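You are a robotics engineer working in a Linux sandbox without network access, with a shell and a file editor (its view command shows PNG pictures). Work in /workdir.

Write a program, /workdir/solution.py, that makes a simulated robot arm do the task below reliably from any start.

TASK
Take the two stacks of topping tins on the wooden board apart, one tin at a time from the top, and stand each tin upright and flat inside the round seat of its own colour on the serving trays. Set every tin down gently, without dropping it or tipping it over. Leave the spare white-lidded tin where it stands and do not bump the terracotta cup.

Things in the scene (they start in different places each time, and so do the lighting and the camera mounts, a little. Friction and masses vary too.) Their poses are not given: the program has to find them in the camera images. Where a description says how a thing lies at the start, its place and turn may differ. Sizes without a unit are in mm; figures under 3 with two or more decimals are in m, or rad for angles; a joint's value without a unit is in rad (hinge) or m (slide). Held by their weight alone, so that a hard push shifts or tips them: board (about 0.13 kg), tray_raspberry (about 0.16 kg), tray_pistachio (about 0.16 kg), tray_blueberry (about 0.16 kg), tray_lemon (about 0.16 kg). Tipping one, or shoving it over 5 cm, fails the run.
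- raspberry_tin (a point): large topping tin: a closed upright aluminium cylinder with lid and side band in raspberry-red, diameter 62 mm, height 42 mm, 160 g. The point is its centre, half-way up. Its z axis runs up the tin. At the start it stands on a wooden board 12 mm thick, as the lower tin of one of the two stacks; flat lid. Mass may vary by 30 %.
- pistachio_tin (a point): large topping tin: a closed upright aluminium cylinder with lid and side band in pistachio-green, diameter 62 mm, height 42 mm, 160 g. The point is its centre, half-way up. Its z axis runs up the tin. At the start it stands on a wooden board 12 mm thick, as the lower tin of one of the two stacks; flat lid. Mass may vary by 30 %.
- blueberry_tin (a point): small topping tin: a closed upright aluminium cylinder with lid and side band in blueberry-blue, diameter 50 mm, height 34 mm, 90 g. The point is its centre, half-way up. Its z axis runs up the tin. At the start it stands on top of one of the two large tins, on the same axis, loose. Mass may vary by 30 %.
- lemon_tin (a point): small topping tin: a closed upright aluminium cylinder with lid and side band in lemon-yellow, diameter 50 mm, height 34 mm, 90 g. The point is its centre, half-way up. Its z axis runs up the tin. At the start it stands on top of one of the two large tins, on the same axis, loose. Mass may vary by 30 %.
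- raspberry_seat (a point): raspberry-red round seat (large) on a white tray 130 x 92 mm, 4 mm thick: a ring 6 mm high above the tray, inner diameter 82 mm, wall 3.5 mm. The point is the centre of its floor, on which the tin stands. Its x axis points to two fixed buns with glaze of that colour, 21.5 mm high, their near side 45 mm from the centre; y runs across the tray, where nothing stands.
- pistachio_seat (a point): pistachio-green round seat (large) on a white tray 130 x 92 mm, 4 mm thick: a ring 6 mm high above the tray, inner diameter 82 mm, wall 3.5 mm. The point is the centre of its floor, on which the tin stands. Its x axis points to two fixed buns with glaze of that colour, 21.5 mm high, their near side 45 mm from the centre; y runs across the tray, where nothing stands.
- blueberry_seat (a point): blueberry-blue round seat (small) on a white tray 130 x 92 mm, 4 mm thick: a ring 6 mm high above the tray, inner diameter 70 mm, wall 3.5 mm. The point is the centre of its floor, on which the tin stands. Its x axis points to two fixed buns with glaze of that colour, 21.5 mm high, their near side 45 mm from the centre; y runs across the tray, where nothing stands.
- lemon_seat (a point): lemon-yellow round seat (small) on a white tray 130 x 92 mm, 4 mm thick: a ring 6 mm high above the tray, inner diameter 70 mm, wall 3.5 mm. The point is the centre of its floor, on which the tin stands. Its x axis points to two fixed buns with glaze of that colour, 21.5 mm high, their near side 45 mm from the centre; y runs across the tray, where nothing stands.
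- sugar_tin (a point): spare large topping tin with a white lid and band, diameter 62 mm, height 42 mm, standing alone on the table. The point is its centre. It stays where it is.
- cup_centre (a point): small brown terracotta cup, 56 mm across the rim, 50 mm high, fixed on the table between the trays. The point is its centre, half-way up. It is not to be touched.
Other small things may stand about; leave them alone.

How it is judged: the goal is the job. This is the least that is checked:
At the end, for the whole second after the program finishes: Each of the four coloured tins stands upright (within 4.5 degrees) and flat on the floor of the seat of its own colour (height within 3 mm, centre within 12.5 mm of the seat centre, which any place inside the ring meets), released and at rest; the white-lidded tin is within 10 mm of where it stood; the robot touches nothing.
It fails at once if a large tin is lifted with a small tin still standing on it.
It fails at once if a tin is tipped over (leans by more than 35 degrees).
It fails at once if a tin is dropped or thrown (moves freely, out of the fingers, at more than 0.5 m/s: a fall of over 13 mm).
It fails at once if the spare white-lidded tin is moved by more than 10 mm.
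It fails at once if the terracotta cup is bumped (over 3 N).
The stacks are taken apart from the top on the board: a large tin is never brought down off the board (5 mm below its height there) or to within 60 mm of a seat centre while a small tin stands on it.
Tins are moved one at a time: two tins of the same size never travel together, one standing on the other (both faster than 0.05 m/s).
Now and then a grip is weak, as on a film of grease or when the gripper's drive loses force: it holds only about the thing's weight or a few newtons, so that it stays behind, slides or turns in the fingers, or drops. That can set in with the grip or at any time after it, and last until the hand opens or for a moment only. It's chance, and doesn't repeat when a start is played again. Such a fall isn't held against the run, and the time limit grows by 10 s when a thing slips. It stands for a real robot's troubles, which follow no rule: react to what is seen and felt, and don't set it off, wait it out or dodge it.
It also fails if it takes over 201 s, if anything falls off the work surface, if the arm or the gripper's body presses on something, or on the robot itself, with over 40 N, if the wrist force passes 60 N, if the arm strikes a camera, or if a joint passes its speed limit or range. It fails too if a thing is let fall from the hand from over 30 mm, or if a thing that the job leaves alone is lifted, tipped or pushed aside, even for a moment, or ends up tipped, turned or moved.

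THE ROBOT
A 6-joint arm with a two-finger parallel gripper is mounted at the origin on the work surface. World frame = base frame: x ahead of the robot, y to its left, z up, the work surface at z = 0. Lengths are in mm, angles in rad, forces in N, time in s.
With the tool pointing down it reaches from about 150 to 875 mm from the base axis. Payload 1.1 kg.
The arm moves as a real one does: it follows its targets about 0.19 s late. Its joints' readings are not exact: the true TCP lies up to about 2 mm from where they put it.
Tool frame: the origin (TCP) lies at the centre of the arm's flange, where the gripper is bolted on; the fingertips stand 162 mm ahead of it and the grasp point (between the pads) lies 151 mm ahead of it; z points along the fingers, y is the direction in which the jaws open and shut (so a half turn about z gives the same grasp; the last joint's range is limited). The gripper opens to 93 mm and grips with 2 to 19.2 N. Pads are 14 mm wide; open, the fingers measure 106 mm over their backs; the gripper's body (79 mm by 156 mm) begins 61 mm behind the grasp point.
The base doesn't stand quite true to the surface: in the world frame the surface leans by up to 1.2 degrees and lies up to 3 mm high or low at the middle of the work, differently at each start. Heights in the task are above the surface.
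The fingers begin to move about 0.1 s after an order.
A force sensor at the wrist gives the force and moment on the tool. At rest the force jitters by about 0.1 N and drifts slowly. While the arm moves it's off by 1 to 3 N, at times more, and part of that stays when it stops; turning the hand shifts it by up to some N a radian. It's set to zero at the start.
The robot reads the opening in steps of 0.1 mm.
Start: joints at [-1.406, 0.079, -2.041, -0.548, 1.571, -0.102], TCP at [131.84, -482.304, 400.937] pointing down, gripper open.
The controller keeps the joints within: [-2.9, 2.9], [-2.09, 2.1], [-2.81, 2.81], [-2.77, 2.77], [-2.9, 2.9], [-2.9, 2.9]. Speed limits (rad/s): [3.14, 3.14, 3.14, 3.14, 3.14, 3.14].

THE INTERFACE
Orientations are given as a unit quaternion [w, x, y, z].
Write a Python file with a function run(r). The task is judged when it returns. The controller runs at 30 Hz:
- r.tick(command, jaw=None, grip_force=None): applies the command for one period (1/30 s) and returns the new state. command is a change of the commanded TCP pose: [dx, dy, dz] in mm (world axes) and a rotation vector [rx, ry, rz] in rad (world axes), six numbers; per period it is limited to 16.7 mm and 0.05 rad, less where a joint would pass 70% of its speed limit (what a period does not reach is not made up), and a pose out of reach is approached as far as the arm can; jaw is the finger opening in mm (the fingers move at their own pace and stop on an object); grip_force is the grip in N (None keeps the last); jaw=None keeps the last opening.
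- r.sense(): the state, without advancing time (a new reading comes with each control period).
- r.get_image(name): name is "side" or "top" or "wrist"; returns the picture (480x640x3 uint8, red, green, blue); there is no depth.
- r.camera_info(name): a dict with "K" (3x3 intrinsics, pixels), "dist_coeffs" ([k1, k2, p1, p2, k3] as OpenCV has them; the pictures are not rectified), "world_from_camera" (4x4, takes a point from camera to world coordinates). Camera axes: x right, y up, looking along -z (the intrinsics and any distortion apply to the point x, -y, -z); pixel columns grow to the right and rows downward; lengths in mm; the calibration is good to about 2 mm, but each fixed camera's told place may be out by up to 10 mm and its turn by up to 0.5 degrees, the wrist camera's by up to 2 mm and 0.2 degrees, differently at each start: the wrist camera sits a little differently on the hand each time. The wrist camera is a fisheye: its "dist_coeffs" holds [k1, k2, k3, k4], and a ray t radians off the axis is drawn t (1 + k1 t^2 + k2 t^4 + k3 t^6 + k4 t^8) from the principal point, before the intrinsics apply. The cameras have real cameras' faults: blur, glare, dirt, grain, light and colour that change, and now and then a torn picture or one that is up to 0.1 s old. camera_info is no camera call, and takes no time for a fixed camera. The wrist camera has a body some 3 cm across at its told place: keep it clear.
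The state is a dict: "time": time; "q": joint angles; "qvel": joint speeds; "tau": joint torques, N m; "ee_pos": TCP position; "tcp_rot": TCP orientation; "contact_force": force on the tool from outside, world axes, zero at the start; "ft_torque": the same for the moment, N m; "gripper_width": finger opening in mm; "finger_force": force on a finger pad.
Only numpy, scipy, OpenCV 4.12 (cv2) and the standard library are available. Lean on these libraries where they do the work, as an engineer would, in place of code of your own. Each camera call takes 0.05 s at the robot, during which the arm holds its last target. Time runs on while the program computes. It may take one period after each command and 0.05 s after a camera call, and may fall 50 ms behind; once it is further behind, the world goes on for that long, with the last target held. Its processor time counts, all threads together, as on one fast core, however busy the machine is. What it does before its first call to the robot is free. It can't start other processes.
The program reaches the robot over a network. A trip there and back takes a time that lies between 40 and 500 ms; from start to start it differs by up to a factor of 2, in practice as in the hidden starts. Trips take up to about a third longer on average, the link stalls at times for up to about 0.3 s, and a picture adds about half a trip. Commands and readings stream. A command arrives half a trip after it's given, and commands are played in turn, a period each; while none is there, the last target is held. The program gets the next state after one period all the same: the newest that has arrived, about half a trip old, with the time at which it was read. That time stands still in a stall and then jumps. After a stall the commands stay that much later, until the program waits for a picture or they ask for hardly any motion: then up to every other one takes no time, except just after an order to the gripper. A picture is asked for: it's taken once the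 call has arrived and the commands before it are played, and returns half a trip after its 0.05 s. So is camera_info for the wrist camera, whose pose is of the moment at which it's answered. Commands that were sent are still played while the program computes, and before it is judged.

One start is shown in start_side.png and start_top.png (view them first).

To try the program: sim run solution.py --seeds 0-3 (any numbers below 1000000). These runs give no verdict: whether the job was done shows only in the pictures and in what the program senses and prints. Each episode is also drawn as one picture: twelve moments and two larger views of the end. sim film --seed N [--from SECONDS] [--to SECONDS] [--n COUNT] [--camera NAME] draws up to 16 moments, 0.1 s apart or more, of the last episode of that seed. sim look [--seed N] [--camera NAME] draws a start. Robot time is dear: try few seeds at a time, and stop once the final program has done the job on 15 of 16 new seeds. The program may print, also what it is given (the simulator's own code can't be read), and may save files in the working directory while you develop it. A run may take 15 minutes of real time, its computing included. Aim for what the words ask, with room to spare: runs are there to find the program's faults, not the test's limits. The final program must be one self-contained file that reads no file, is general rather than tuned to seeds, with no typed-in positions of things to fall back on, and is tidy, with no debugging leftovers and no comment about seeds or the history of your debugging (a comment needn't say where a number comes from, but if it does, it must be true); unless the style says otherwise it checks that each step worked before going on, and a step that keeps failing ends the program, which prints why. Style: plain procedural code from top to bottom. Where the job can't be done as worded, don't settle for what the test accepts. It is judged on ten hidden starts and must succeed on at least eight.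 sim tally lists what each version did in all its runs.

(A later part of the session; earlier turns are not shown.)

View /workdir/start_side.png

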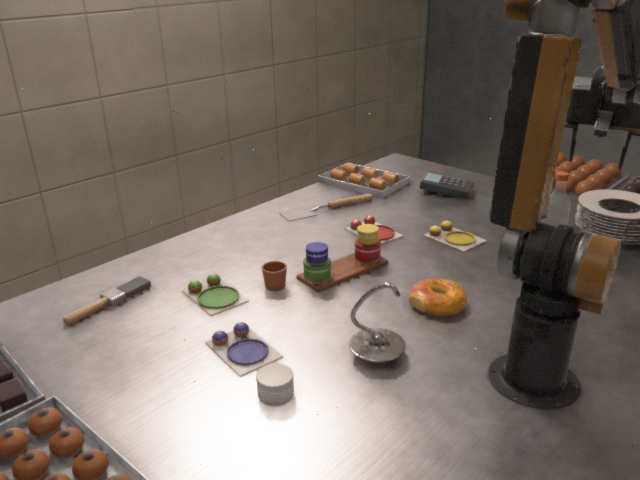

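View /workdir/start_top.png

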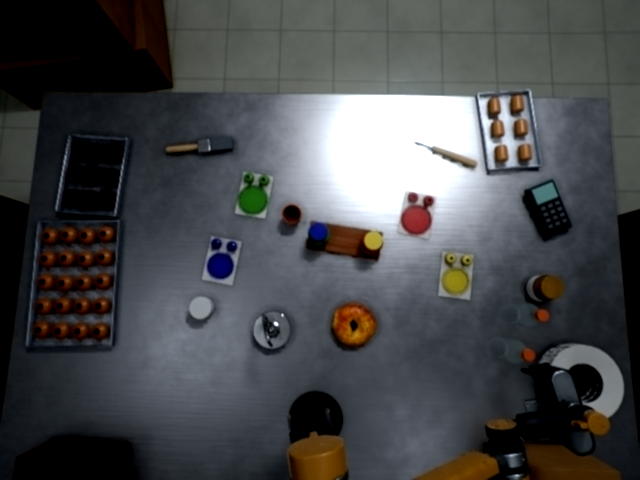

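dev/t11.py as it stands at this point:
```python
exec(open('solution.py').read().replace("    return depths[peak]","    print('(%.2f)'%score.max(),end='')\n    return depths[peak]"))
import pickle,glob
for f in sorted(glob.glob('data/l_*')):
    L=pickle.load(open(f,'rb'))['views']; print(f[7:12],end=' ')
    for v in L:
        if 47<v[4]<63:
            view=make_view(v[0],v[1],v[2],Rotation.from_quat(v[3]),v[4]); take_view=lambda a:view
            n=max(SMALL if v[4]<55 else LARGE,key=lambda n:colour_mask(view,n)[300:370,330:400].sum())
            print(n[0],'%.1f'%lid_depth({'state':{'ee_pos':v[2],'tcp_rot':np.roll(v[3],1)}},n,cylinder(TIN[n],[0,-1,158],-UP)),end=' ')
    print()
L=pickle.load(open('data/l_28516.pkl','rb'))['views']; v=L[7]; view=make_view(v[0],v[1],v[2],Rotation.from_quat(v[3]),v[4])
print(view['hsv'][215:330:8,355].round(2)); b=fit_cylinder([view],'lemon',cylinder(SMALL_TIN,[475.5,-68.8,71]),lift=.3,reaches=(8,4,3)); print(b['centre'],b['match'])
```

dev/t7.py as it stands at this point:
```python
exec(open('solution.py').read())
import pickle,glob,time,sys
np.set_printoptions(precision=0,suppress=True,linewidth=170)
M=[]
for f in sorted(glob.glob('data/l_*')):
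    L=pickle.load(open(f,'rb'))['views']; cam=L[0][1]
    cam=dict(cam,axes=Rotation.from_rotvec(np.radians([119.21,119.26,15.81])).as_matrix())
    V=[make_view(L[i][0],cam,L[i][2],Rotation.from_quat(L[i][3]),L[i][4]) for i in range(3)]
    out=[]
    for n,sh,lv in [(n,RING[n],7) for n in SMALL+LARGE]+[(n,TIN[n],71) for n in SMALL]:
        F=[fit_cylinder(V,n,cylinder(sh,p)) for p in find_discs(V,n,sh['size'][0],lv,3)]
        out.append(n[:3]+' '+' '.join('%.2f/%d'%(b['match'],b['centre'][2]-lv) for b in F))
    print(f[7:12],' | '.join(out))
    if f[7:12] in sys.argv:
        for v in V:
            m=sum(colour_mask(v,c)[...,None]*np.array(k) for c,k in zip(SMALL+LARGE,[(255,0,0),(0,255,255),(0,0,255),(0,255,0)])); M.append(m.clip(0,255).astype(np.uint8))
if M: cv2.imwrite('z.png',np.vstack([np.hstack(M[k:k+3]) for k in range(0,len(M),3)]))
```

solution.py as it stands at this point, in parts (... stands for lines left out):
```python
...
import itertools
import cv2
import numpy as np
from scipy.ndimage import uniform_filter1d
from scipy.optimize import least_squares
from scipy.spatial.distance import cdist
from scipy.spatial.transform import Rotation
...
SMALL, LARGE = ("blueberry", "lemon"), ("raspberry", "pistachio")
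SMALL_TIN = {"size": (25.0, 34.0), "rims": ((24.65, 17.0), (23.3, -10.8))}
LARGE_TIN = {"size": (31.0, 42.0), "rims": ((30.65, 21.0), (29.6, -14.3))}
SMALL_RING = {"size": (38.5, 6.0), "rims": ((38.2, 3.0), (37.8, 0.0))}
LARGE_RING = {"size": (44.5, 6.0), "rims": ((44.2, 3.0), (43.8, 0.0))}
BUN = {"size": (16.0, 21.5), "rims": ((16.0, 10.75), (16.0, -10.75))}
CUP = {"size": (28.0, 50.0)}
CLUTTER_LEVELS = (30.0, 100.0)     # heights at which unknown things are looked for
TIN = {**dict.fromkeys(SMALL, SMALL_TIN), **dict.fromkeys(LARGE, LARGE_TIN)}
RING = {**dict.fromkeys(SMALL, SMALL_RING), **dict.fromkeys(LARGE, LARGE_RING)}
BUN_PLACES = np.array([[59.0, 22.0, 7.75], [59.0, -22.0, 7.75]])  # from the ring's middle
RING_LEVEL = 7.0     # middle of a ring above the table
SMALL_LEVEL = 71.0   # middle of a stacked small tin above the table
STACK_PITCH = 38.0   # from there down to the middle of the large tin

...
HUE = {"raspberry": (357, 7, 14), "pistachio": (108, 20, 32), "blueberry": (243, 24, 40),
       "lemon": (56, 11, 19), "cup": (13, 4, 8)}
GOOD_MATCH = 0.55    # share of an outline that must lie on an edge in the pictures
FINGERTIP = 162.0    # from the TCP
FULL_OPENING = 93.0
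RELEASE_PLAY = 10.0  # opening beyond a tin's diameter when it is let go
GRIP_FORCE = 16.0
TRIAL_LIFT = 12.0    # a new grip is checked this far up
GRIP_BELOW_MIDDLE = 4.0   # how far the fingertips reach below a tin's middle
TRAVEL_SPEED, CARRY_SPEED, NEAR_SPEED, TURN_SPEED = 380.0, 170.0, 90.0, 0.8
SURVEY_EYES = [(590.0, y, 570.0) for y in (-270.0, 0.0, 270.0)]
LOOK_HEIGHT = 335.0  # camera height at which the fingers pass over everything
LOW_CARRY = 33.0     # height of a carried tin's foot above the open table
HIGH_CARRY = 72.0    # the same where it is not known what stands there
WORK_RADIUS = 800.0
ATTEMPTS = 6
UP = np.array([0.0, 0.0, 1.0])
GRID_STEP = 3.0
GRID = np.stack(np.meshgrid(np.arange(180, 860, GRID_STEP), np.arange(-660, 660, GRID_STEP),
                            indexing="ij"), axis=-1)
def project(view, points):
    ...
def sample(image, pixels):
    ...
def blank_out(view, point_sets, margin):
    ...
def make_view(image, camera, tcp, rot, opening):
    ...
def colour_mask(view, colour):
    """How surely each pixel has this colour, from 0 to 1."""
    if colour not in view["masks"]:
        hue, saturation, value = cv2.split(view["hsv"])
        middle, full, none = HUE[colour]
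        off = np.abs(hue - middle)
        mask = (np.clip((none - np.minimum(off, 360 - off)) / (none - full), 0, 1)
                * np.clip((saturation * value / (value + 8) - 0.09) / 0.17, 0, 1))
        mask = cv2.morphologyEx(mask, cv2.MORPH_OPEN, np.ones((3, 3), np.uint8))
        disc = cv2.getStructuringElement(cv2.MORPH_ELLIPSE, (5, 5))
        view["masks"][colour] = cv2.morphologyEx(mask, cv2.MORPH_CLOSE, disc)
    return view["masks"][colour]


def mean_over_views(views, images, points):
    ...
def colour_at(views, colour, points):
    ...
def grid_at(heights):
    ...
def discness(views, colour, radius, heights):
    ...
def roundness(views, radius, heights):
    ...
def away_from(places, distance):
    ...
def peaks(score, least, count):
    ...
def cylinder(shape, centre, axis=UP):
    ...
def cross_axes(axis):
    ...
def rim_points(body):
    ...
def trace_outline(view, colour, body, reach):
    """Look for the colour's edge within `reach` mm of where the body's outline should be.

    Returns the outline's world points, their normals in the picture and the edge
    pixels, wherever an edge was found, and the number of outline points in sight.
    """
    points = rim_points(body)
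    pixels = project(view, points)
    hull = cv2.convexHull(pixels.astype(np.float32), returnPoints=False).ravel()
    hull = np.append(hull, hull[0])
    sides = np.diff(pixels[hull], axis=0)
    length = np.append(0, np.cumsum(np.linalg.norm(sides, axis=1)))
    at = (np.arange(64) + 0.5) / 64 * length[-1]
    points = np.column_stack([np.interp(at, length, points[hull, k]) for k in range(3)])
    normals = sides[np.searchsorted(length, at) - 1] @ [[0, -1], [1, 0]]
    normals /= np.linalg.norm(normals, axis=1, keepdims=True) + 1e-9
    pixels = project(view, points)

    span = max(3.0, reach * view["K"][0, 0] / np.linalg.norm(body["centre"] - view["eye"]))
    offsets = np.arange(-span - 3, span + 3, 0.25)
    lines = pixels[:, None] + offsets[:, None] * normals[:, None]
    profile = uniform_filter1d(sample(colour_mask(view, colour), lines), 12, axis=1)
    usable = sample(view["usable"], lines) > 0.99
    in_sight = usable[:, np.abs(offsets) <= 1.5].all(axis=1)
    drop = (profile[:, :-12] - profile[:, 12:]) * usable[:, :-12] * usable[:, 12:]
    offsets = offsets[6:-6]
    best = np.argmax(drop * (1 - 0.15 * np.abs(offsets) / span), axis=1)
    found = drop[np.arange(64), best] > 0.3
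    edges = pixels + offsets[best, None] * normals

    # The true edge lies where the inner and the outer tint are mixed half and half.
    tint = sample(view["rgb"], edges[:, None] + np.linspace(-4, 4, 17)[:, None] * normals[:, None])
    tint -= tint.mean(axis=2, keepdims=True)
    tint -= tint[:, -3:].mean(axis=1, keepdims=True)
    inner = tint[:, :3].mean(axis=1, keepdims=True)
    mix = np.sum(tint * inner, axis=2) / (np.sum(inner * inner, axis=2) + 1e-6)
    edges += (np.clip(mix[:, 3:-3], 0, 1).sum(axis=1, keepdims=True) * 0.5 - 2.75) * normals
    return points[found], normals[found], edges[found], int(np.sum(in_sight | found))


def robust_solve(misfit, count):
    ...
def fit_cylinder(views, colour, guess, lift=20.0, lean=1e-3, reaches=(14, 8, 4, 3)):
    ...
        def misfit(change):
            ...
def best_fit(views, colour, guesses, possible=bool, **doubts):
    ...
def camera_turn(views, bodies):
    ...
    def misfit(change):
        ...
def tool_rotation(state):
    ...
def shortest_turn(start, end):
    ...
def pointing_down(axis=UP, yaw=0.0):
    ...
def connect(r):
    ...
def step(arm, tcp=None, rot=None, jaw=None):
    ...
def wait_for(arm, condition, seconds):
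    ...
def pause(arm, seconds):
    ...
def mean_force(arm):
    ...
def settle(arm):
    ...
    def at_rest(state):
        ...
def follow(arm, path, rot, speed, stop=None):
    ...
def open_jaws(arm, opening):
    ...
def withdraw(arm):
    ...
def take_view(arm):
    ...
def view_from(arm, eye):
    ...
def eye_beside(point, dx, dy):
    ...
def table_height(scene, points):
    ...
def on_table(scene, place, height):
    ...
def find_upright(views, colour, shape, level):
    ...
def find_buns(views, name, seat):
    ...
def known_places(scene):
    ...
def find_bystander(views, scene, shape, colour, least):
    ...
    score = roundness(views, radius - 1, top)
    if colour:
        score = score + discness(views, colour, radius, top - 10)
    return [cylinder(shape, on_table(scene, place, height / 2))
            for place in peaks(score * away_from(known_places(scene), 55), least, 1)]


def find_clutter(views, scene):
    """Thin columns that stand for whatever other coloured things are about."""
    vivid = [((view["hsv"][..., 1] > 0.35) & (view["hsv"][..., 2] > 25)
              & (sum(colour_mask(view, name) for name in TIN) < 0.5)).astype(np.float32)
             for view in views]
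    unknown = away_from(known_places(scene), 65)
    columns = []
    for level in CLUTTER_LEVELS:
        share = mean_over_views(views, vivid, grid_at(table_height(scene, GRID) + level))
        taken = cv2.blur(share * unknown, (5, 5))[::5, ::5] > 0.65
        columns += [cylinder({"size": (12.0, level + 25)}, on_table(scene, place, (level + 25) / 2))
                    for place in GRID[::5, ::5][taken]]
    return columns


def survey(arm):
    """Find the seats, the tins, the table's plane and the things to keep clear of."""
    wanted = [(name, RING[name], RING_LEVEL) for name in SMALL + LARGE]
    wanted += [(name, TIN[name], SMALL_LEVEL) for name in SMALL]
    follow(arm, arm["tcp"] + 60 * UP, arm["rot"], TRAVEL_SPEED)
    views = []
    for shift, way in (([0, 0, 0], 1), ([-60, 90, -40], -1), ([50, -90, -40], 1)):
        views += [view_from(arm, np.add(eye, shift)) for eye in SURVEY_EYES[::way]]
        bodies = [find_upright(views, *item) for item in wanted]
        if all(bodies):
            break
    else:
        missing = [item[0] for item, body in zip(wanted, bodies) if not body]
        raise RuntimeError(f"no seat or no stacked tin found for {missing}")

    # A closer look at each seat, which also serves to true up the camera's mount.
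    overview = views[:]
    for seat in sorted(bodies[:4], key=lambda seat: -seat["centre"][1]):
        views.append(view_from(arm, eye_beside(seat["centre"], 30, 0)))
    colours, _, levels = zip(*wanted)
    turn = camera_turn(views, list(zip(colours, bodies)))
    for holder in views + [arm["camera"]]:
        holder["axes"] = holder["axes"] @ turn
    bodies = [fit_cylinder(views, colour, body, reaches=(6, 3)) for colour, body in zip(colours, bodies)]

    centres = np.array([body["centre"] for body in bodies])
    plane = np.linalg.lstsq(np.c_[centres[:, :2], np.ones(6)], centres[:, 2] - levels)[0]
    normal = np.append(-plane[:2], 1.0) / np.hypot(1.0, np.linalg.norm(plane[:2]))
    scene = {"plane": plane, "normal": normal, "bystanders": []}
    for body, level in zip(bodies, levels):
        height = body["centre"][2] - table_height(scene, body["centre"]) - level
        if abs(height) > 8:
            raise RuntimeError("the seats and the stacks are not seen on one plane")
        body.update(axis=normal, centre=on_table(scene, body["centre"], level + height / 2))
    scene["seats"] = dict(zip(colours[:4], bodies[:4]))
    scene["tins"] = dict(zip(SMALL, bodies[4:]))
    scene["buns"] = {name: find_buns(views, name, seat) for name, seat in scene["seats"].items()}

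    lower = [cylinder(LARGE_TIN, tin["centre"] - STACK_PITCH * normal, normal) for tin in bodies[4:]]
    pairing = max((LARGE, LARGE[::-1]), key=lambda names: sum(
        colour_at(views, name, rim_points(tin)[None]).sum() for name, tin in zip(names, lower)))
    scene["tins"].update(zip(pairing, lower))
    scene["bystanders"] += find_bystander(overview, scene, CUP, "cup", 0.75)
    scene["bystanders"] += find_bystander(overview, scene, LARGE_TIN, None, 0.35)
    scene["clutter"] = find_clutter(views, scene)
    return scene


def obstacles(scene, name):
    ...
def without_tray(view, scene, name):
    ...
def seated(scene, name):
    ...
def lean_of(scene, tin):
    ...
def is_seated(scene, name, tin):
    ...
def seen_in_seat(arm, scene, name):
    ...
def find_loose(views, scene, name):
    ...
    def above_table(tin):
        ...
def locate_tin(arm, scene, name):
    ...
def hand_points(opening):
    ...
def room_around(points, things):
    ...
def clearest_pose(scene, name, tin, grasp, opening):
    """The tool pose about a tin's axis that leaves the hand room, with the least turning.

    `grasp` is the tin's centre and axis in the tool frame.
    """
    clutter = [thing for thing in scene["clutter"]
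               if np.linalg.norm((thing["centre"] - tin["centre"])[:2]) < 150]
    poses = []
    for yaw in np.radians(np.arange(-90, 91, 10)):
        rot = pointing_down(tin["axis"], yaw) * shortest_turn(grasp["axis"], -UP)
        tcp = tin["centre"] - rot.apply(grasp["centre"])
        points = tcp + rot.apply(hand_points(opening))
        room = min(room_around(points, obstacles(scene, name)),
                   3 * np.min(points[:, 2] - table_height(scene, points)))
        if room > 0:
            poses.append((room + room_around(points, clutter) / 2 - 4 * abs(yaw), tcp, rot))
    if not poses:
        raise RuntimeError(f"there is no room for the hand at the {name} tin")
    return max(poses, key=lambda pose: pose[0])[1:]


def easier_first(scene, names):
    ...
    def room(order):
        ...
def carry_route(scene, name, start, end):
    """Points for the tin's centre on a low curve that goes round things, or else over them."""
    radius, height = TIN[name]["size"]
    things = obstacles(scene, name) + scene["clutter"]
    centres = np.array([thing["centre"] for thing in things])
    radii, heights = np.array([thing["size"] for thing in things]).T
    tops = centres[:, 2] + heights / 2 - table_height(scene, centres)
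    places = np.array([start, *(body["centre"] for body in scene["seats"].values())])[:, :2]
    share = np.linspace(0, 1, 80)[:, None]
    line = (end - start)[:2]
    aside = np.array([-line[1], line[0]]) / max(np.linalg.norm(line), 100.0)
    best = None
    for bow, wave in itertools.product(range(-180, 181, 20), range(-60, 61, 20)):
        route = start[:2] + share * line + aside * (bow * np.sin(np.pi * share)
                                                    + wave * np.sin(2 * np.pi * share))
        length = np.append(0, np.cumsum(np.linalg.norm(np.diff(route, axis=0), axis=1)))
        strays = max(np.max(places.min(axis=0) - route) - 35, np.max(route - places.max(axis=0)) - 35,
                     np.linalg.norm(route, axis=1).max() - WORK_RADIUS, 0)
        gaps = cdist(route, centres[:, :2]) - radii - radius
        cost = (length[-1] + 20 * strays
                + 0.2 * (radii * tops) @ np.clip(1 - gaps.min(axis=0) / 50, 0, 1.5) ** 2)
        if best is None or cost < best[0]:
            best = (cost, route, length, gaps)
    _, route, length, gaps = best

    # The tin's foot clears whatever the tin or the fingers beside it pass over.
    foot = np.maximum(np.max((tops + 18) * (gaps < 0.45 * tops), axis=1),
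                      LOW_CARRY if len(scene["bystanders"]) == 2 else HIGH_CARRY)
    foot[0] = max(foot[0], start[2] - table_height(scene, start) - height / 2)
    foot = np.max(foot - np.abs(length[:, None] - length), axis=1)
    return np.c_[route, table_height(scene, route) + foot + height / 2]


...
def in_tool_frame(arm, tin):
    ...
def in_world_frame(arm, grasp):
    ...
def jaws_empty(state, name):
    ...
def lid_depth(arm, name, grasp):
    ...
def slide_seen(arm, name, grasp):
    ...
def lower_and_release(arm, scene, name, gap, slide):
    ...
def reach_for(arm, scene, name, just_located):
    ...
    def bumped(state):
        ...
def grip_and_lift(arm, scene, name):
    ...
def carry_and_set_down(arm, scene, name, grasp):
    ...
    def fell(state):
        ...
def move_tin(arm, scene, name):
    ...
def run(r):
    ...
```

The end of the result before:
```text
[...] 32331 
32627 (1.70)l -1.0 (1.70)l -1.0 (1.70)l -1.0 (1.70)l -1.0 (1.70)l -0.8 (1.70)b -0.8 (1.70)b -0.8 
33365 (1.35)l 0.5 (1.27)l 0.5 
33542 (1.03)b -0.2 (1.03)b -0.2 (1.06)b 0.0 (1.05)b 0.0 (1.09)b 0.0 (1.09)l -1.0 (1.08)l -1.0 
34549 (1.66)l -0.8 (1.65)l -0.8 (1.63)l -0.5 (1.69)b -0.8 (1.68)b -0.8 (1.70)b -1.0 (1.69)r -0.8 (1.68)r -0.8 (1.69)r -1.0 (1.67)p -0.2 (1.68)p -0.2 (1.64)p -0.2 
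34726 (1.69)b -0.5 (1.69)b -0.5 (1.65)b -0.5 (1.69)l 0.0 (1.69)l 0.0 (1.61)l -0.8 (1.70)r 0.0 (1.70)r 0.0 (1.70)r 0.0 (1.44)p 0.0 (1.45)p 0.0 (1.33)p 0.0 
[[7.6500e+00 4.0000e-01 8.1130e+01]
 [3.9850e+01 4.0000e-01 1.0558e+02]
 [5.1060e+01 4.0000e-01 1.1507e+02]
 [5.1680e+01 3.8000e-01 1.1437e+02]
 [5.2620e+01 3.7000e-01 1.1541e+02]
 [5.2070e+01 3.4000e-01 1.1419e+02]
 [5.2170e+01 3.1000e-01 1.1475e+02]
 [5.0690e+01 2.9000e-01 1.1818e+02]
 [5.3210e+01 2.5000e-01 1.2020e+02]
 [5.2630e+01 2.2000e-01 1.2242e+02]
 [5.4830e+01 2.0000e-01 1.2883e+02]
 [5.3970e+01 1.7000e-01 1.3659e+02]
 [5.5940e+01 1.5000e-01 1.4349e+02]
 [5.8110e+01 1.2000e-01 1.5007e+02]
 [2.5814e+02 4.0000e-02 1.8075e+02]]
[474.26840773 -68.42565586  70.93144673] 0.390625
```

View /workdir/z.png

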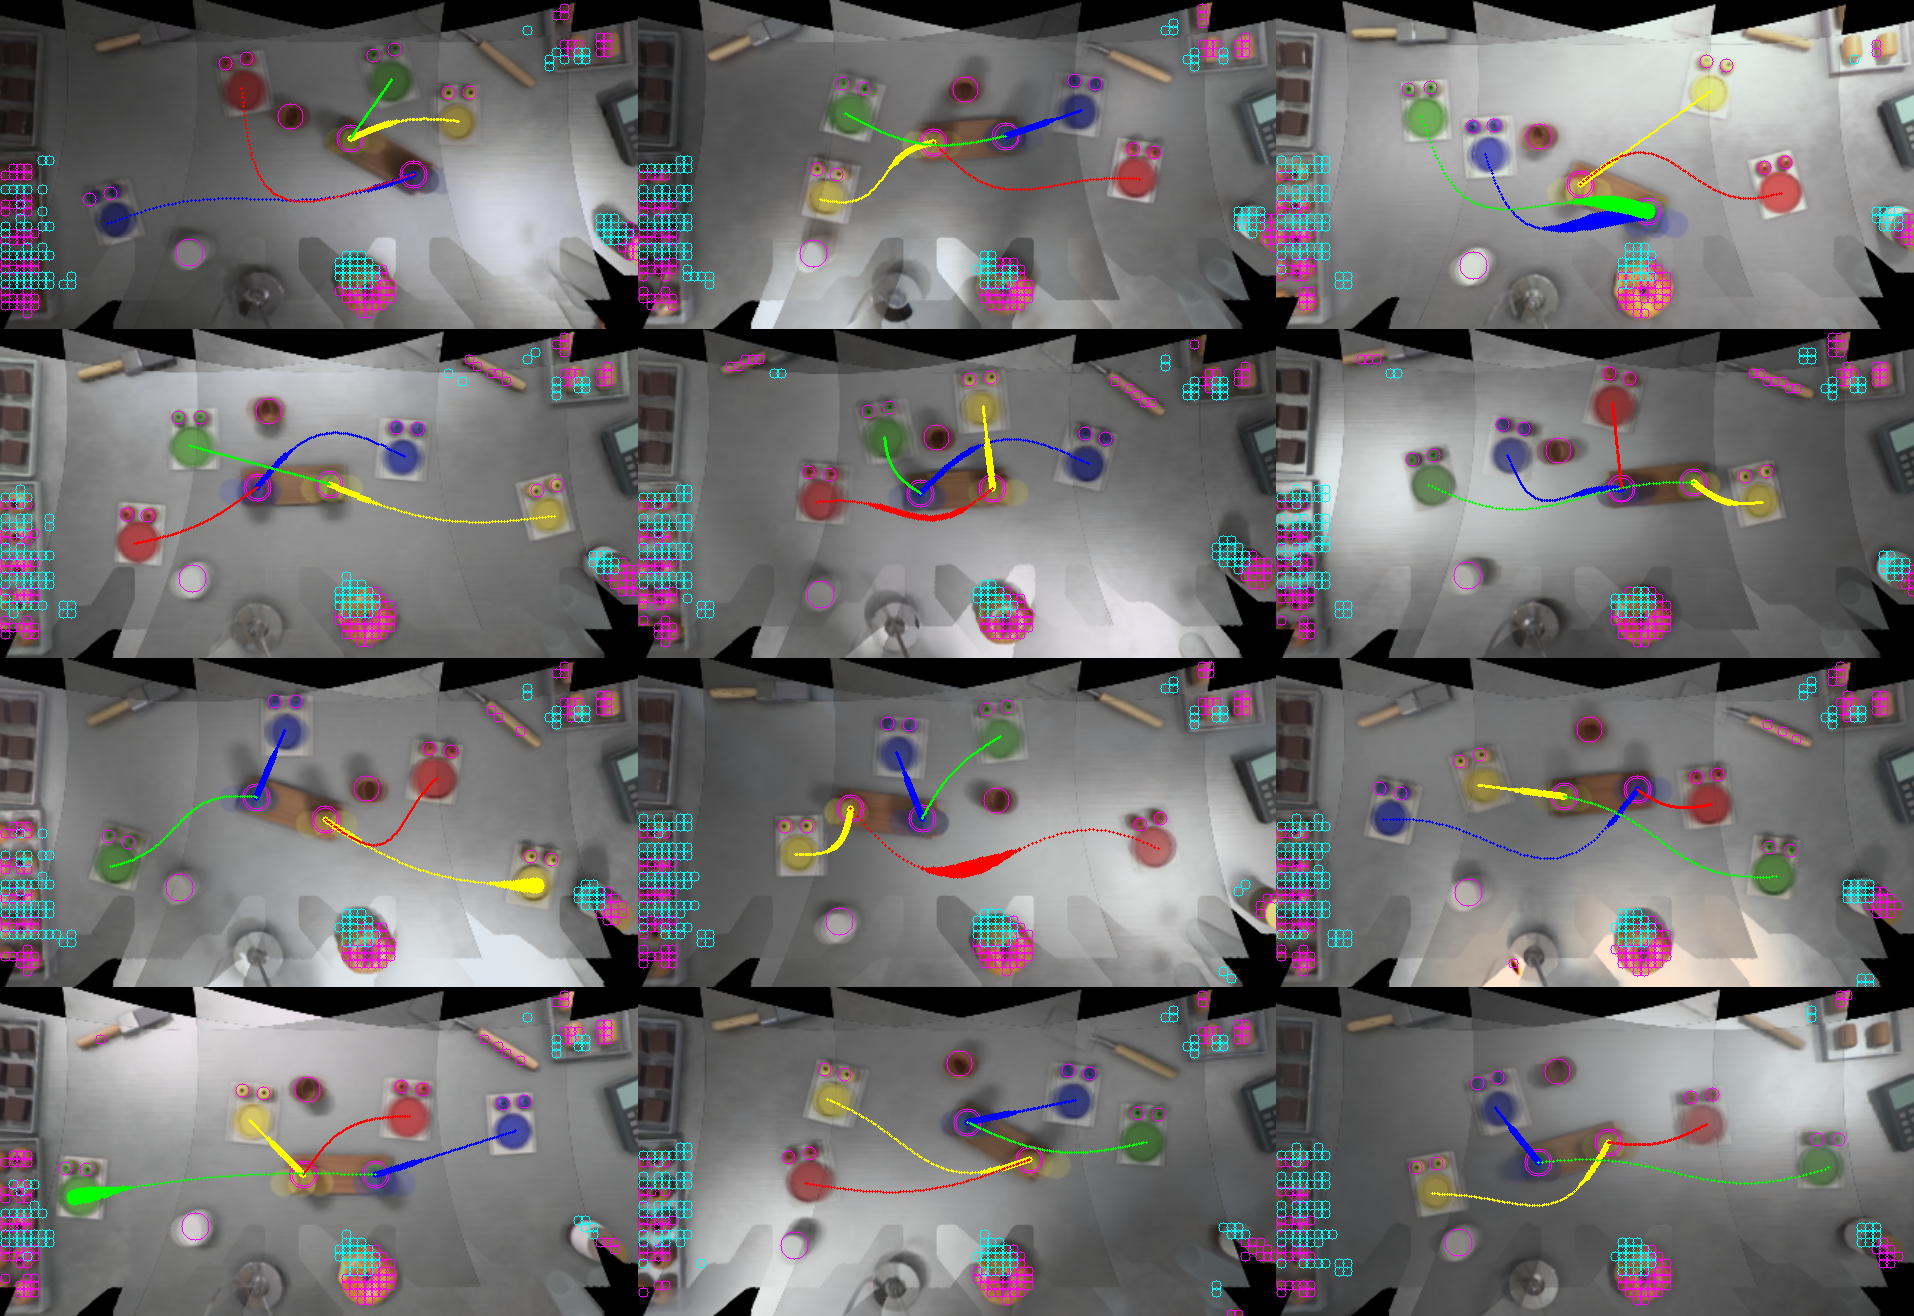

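```bash
cd /workdir; python3 - <<'E'
s=open('solution.py').read()
def rep(a,b):
    global s
    assert s.count(a)==1,a
    s=s.replace(a,b)
def between(a,b,new):
    global s
    i=s.index(a); j=s.index(b); s=s[:i]+new+s[j:]
rep('''CLUTTER_LEVELS = (30.0, 100.0)     # heights at which unknown things are looked for
''','')
between("def find_clutter","def survey",'''def find_clutter(views, scene, height):
    """Thin columns that stand for other coloured things that may be about this high."""
    vivid = [((view["hsv"][..., 1] > 0.35) & (view["hsv"][..., 2] > 25)
              & (sum(colour_mask(view, name) for name in TIN) < 0.5)).astype(np.float32)
             for view in views]
    share = mean_over_views(views, vivid, grid_at(table_height(scene, GRID) + height - 25))
    taken = cv2.blur(share * away_from(known_places(scene), 65), (5, 5))[::5, ::5] > 0.65
    return [cylinder({"size": (12.0, height)}, on_table(scene, place, height / 2))
            for place in GRID[::5, ::5][taken]]


''')
rep('''    scene["clutter"] = find_clutter(views, scene)
''','''    scene["low clutter"] = find_clutter(views, scene, 55.0)     # in the way of a carried tin
    scene["tall clutter"] = find_clutter(views, scene, 125.0)   # in the way of the hand
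''')
rep('''in scene["clutter"]
''','''in scene["tall clutter"]
''')
rep('''+ scene["clutter"]''','''+ scene["low clutter"]''')
rep('''            poses.append((room + room_around(points, clutter) / 2 - 4 * abs(yaw), tcp, rot))
''','''            score = room + max(room_around(points, clutter), 0) / 2 - 4 * abs(yaw)
            poses.append((score, tcp, rot))
''')
rep("best] > 0.3","best] > 0.17")
rep('- 0.09) / 0.17, 0, 1))','- 0.07) / 0.19, 0, 1))')
open('solution.py','w').write(s)
s=open('dev/t7.py').read()
s=s.replace("cylinder(sh,p)) for p in find_discs(V,n,sh['size'][0],lv,3)","cylinder(sh,[*p,lv])) for p in peaks(discness(V,n,sh['size'][0],lv),.2,3)")
open('dev/t7.py','w').write(s)
E
export OMP_NUM_THREADS=1; python3 dev/t7.py; python3 dev/t11.py | tail -1;  python3 dev/t6.py | grep -E "seat|loose"; awk 'length>105' solution.py
cat > dev/yaw.py <<'E'
_pd=pointing_down; _cp2=clearest_pose; _k=[0]
def clearest_pose(scene,name,tin,grasp,opening):
    y=np.radians([40,-30,-50,20,0,60,30,-40][_k[0]%8]); _k[0]+=1
    rot=pointing_down(tin['axis'],y)*shortest_turn(grasp['axis'],-UP); return tin['centre']-rot.apply(grasp['centre']),rot
E
cat solution.py dev/log.py dev/yaw.py > dev/xy.py; sim run dev/xy.py --seeds 105
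```

```text
28516 blu 1.00/2 0.19/-5 0.17/-1 | lem 0.82/0 0.19/-6 0.23/6 | ras 0.88/4 0.21/2 0.21/12 | pis 0.91/1 0.18/11 | blu 0.76/-3 0.40/-41 | lem 0.68/4 0.35/-33
31093 blu 0.99/-10 0.21/18 | lem 0.97/2 0.15/-10 0.26/12 | ras 0.85/0 0.27/-1 0.20/8 | pis 0.92/2 | blu 0.73/0 0.44/-44 | lem 0.79/0 0.30/-27 0.16/9
31209 blu 0.98/0 0.20/-10 0.15/26 | lem 0.98/-3 0.16/-70 0.16/-15 | ras 0.91/0 0.20/12 0.38/15 | pis 0.91/-3 | blu 0.99/-2 0.26/-32 0.15/20 | lem 0.89/-1 0.38/-38
31425 blu 1.00/0 0.16/-5 | lem 0.94/6 0.38/-40 0.17/-9 | ras 0.92/9 0.20/18 0.21/23 | pis 1.00/-2 0.19/5 0.22/4 | blu 0.98/4 0.26/-32 | lem 0.93/3 0.26/-27 0.55/-50
31555 blu 1.00/0 0.18/0 0.13/2 | lem 0.96/0 0.15/0 0.32/12 | ras 0.89/1 0.25/9 0.16/11 | pis 0.99/3 0.24/16 | blu 0.94/1 0.25/-38 0.18/23 | lem 0.90/1 0.48/-51 0.23/18
31599 blu 0.99/0 0.20/34 | lem 0.95/-1 0.18/-15 0.25/7 | ras 0.90/-7 0.25/6 | pis 0.98/-6 | blu 0.92/-6 0.30/-30 0.16/21 | lem 0.91/-1 0.22/-30 0.20/17
31713 blu 1.00/3 0.18/-7 0.18/32 | lem 1.00/-1 0.25/3 0.30/10 | ras 0.96/2 0.22/11 0.19/0 | pis 0.88/-3 0.20/6 | blu 0.88/-2 0.27/-40 | lem 0.89/0 0.30/-33
32331 blu 0.95/-1 0.19/-2 0.15/25 | lem 0.98/8 0.17/-57 0.16/-8 | ras 0.96/4 0.22/11 | pis 0.91/-8 | blu 0.95/-2 0.28/-34 0.19/19 | lem 0.83/0 0.37/-33 0.29/40
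32627 blu 0.93/-1 0.19/-12 0.14/-5 | lem 1.00/1 0.23/-13 0.28/13 | ras 0.90/-1 0.31/-3 0.28/5 | pis 0.80/-4 0.23/7 | blu 0.85/-2 0.21/-31 0.16/22 | lem 0.96/1 0.59/-18 0.34/-28
33365 blu 0.95/-6 0.18/-15 0.09/9 | lem 0.80/-6 0.22/30 0.26/9 | ras 0.92/0 0.25/30 0.24/7 | pis 0.94/2 0.17/9 | blu 0.81/-2 0.38/-49 | lem 0.84/-3 0.25/-33 0.16/13
33542 blu 1.00/4 0.15/-11 | lem 0.85/1 0.18/-4 0.18/-11 | ras 0.86/4 0.31/20 0.20/10 | pis 0.95/0 0.16/4 0.27/8 | blu 0.88/3 0.30/-31 0.17/30 | lem 0.81/3 0.21/-28
34549 blu 0.99/0 0.16/28 0.26/8 | lem 0.98/-5 0.20/0 0.26/6 | ras 0.96/-1 0.21/-2 0.30/-2 | pis 0.99/0 0.25/10 | blu 0.99/-2 0.25/-31 | lem 0.92/0 0.26/-34 0.78/-6
34726 blu 0.93/-2 0.22/-100 | lem 0.99/-5 0.17/-13 0.24/8 | ras 0.84/-5 | pis 0.91/-13 | blu 0.91/-3 0.38/98 0.30/-59 | lem 0.86/-3 0.36/-30 0.15/24
[476.67421692 -68.04696733  70.90809206] 0.546875
   0.5   0.5   0.5   0.75    seat [ 0.4 -3.7  0. ] 0.93 13
    seat [-0.3 -2.2 -0. ] 1.0 22
    loose (array([-0.2, -2.9, -0.9]), array([-0.6,  1.9, 57. ]), np.float64(1.0), np.int64(36)) 1.7871815339999984
   2.25   1.75   0.0   1.75    seat [ 1.1 -2.   0. ] 0.95 17
    seat [ 1.2 -1.9 -0. ] 0.96 21
    loose (array([ 1.1, -2. , -0.1]), array([-0.3,  1.2, 57. ]), np.float64(0.9534883720930233), np.int64(39)) 2.053123403999999
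   2.5   2.0   1.0   1.0    seat [ 1.2 -1.4  0. ] 1.0 25
    seat [ 1.3 -1.3  0. ] 1.0 26
    loose (array([ 1.3, -1.3, -0.1]), array([-1. ,  1.7, 57. ]), np.float64(0.972972972972973), np.int64(70)) 5.023670946999998
   1.5   1.25   1.0   1.5    seat [-0.3 -2.9 -0. ] 1.0 23
    seat [-0.1 -2.5 -0. ] 1.0 26
    loose (array([ 0. , -2.5, -0.2]), array([-0.5,  3.6, 56.9]), np.float64(1.0), np.int64(71)) 4.705907534000001
   0.25   0.75   0.25   0.5    seat [ 0.4 -1.8 -0. ] 1.0 18
    seat [ 0.5 -0.3 -0. ] 1.0 19
    loose (array([ 0.4, -1.1, -1. ]), array([-0.9,  1.3, 57. ]), np.float64(1.0), np.int64(36)) 1.6718219189999992
   -0.5   -0.75   -0.5   -0.25    seat [ 1.5 -2.4  0. ] 0.9 16
    seat [ 0.1 -1.9 -0. ] 0.96 21
    loose (array([ 0.4, -2.2, -0.3]), array([-1.7,  2. , 56.9]), np.float64(0.9545454545454546), np.int64(40)) 2.5422187039999997
   -0.25   -0.25   -0.5   -0.25    seat [ 0.2 -3.  -0. ] 1.0 21
    seat [-0.7 -1.5 -0. ] 1.0 24
    loose (array([-0.4, -2.2, -1. ]), array([ 1.1,  1.5, 57. ]), np.float64(1.0), np.int64(65)) 2.205622588000004
   0.0   0.25   0.75   0.75    seat [ 1. -1.  0.] 1.0 25
    seat [ 0.7 -0.8 -0. ] 1.0 25
    loose (array([ 0.8, -0.8,  0.1]), array([-0.6,  4. , 56.9]), np.float64(0.9863013698630136), np.int64(71)) 4.047705090999997
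seed 105: stopped at 32.06 s: the program stopped with an error, or used up its computing time (32.06 s, 1.65 s of it while the program computed)
  peaks (forces smoothed over 0.04 s; joint_speed as a share of its limit): {'wrist_N': 1.43, 'joint_speed': 0.22}
  printed:
    Traceback (most recent call last):
      File "/workdir/dev/xy.py", line 902, in run
        try: _run(r)
             ~~~~^^^
      File "/workdir/dev/xy.py", line 886, in run
        move_tin(arm, scene, name)
        ~~~~~~~~^^^^^^^^^^^^^^^^^^
      File "/workdir/dev/xy.py", line 857, in move_tin
        grasp = grip_and_lift(arm, scene, name)
      File "/workdir/dev/xy.py", line 813, in grip_and_lift
        lower_and_release(arm, scene, name, TRIAL_LIFT, slide)
        ~~~~~~~~~~~~~~~~~^^^^^^^^^^^^^^^^^^^^^^^^^^^^^^^^^^^^^
    TypeError: lower_and_release() takes 4 positional arguments but 5 were given
    tag 33542
    survey 22.0 [ 1.08 -0.72  0.59] [1.0, 1.0, 0.97, 0.96, 0.97, 0.97, 0.0, 0.0] [array([645.,  21.]), array([363., 252.])]
       lid -0.75   lid 11.0blueberry: the grip is weak, the tin slid by 12 mm
seed 105 drawn, picture: /workdir/pics/film_29_105.png
1 run
```

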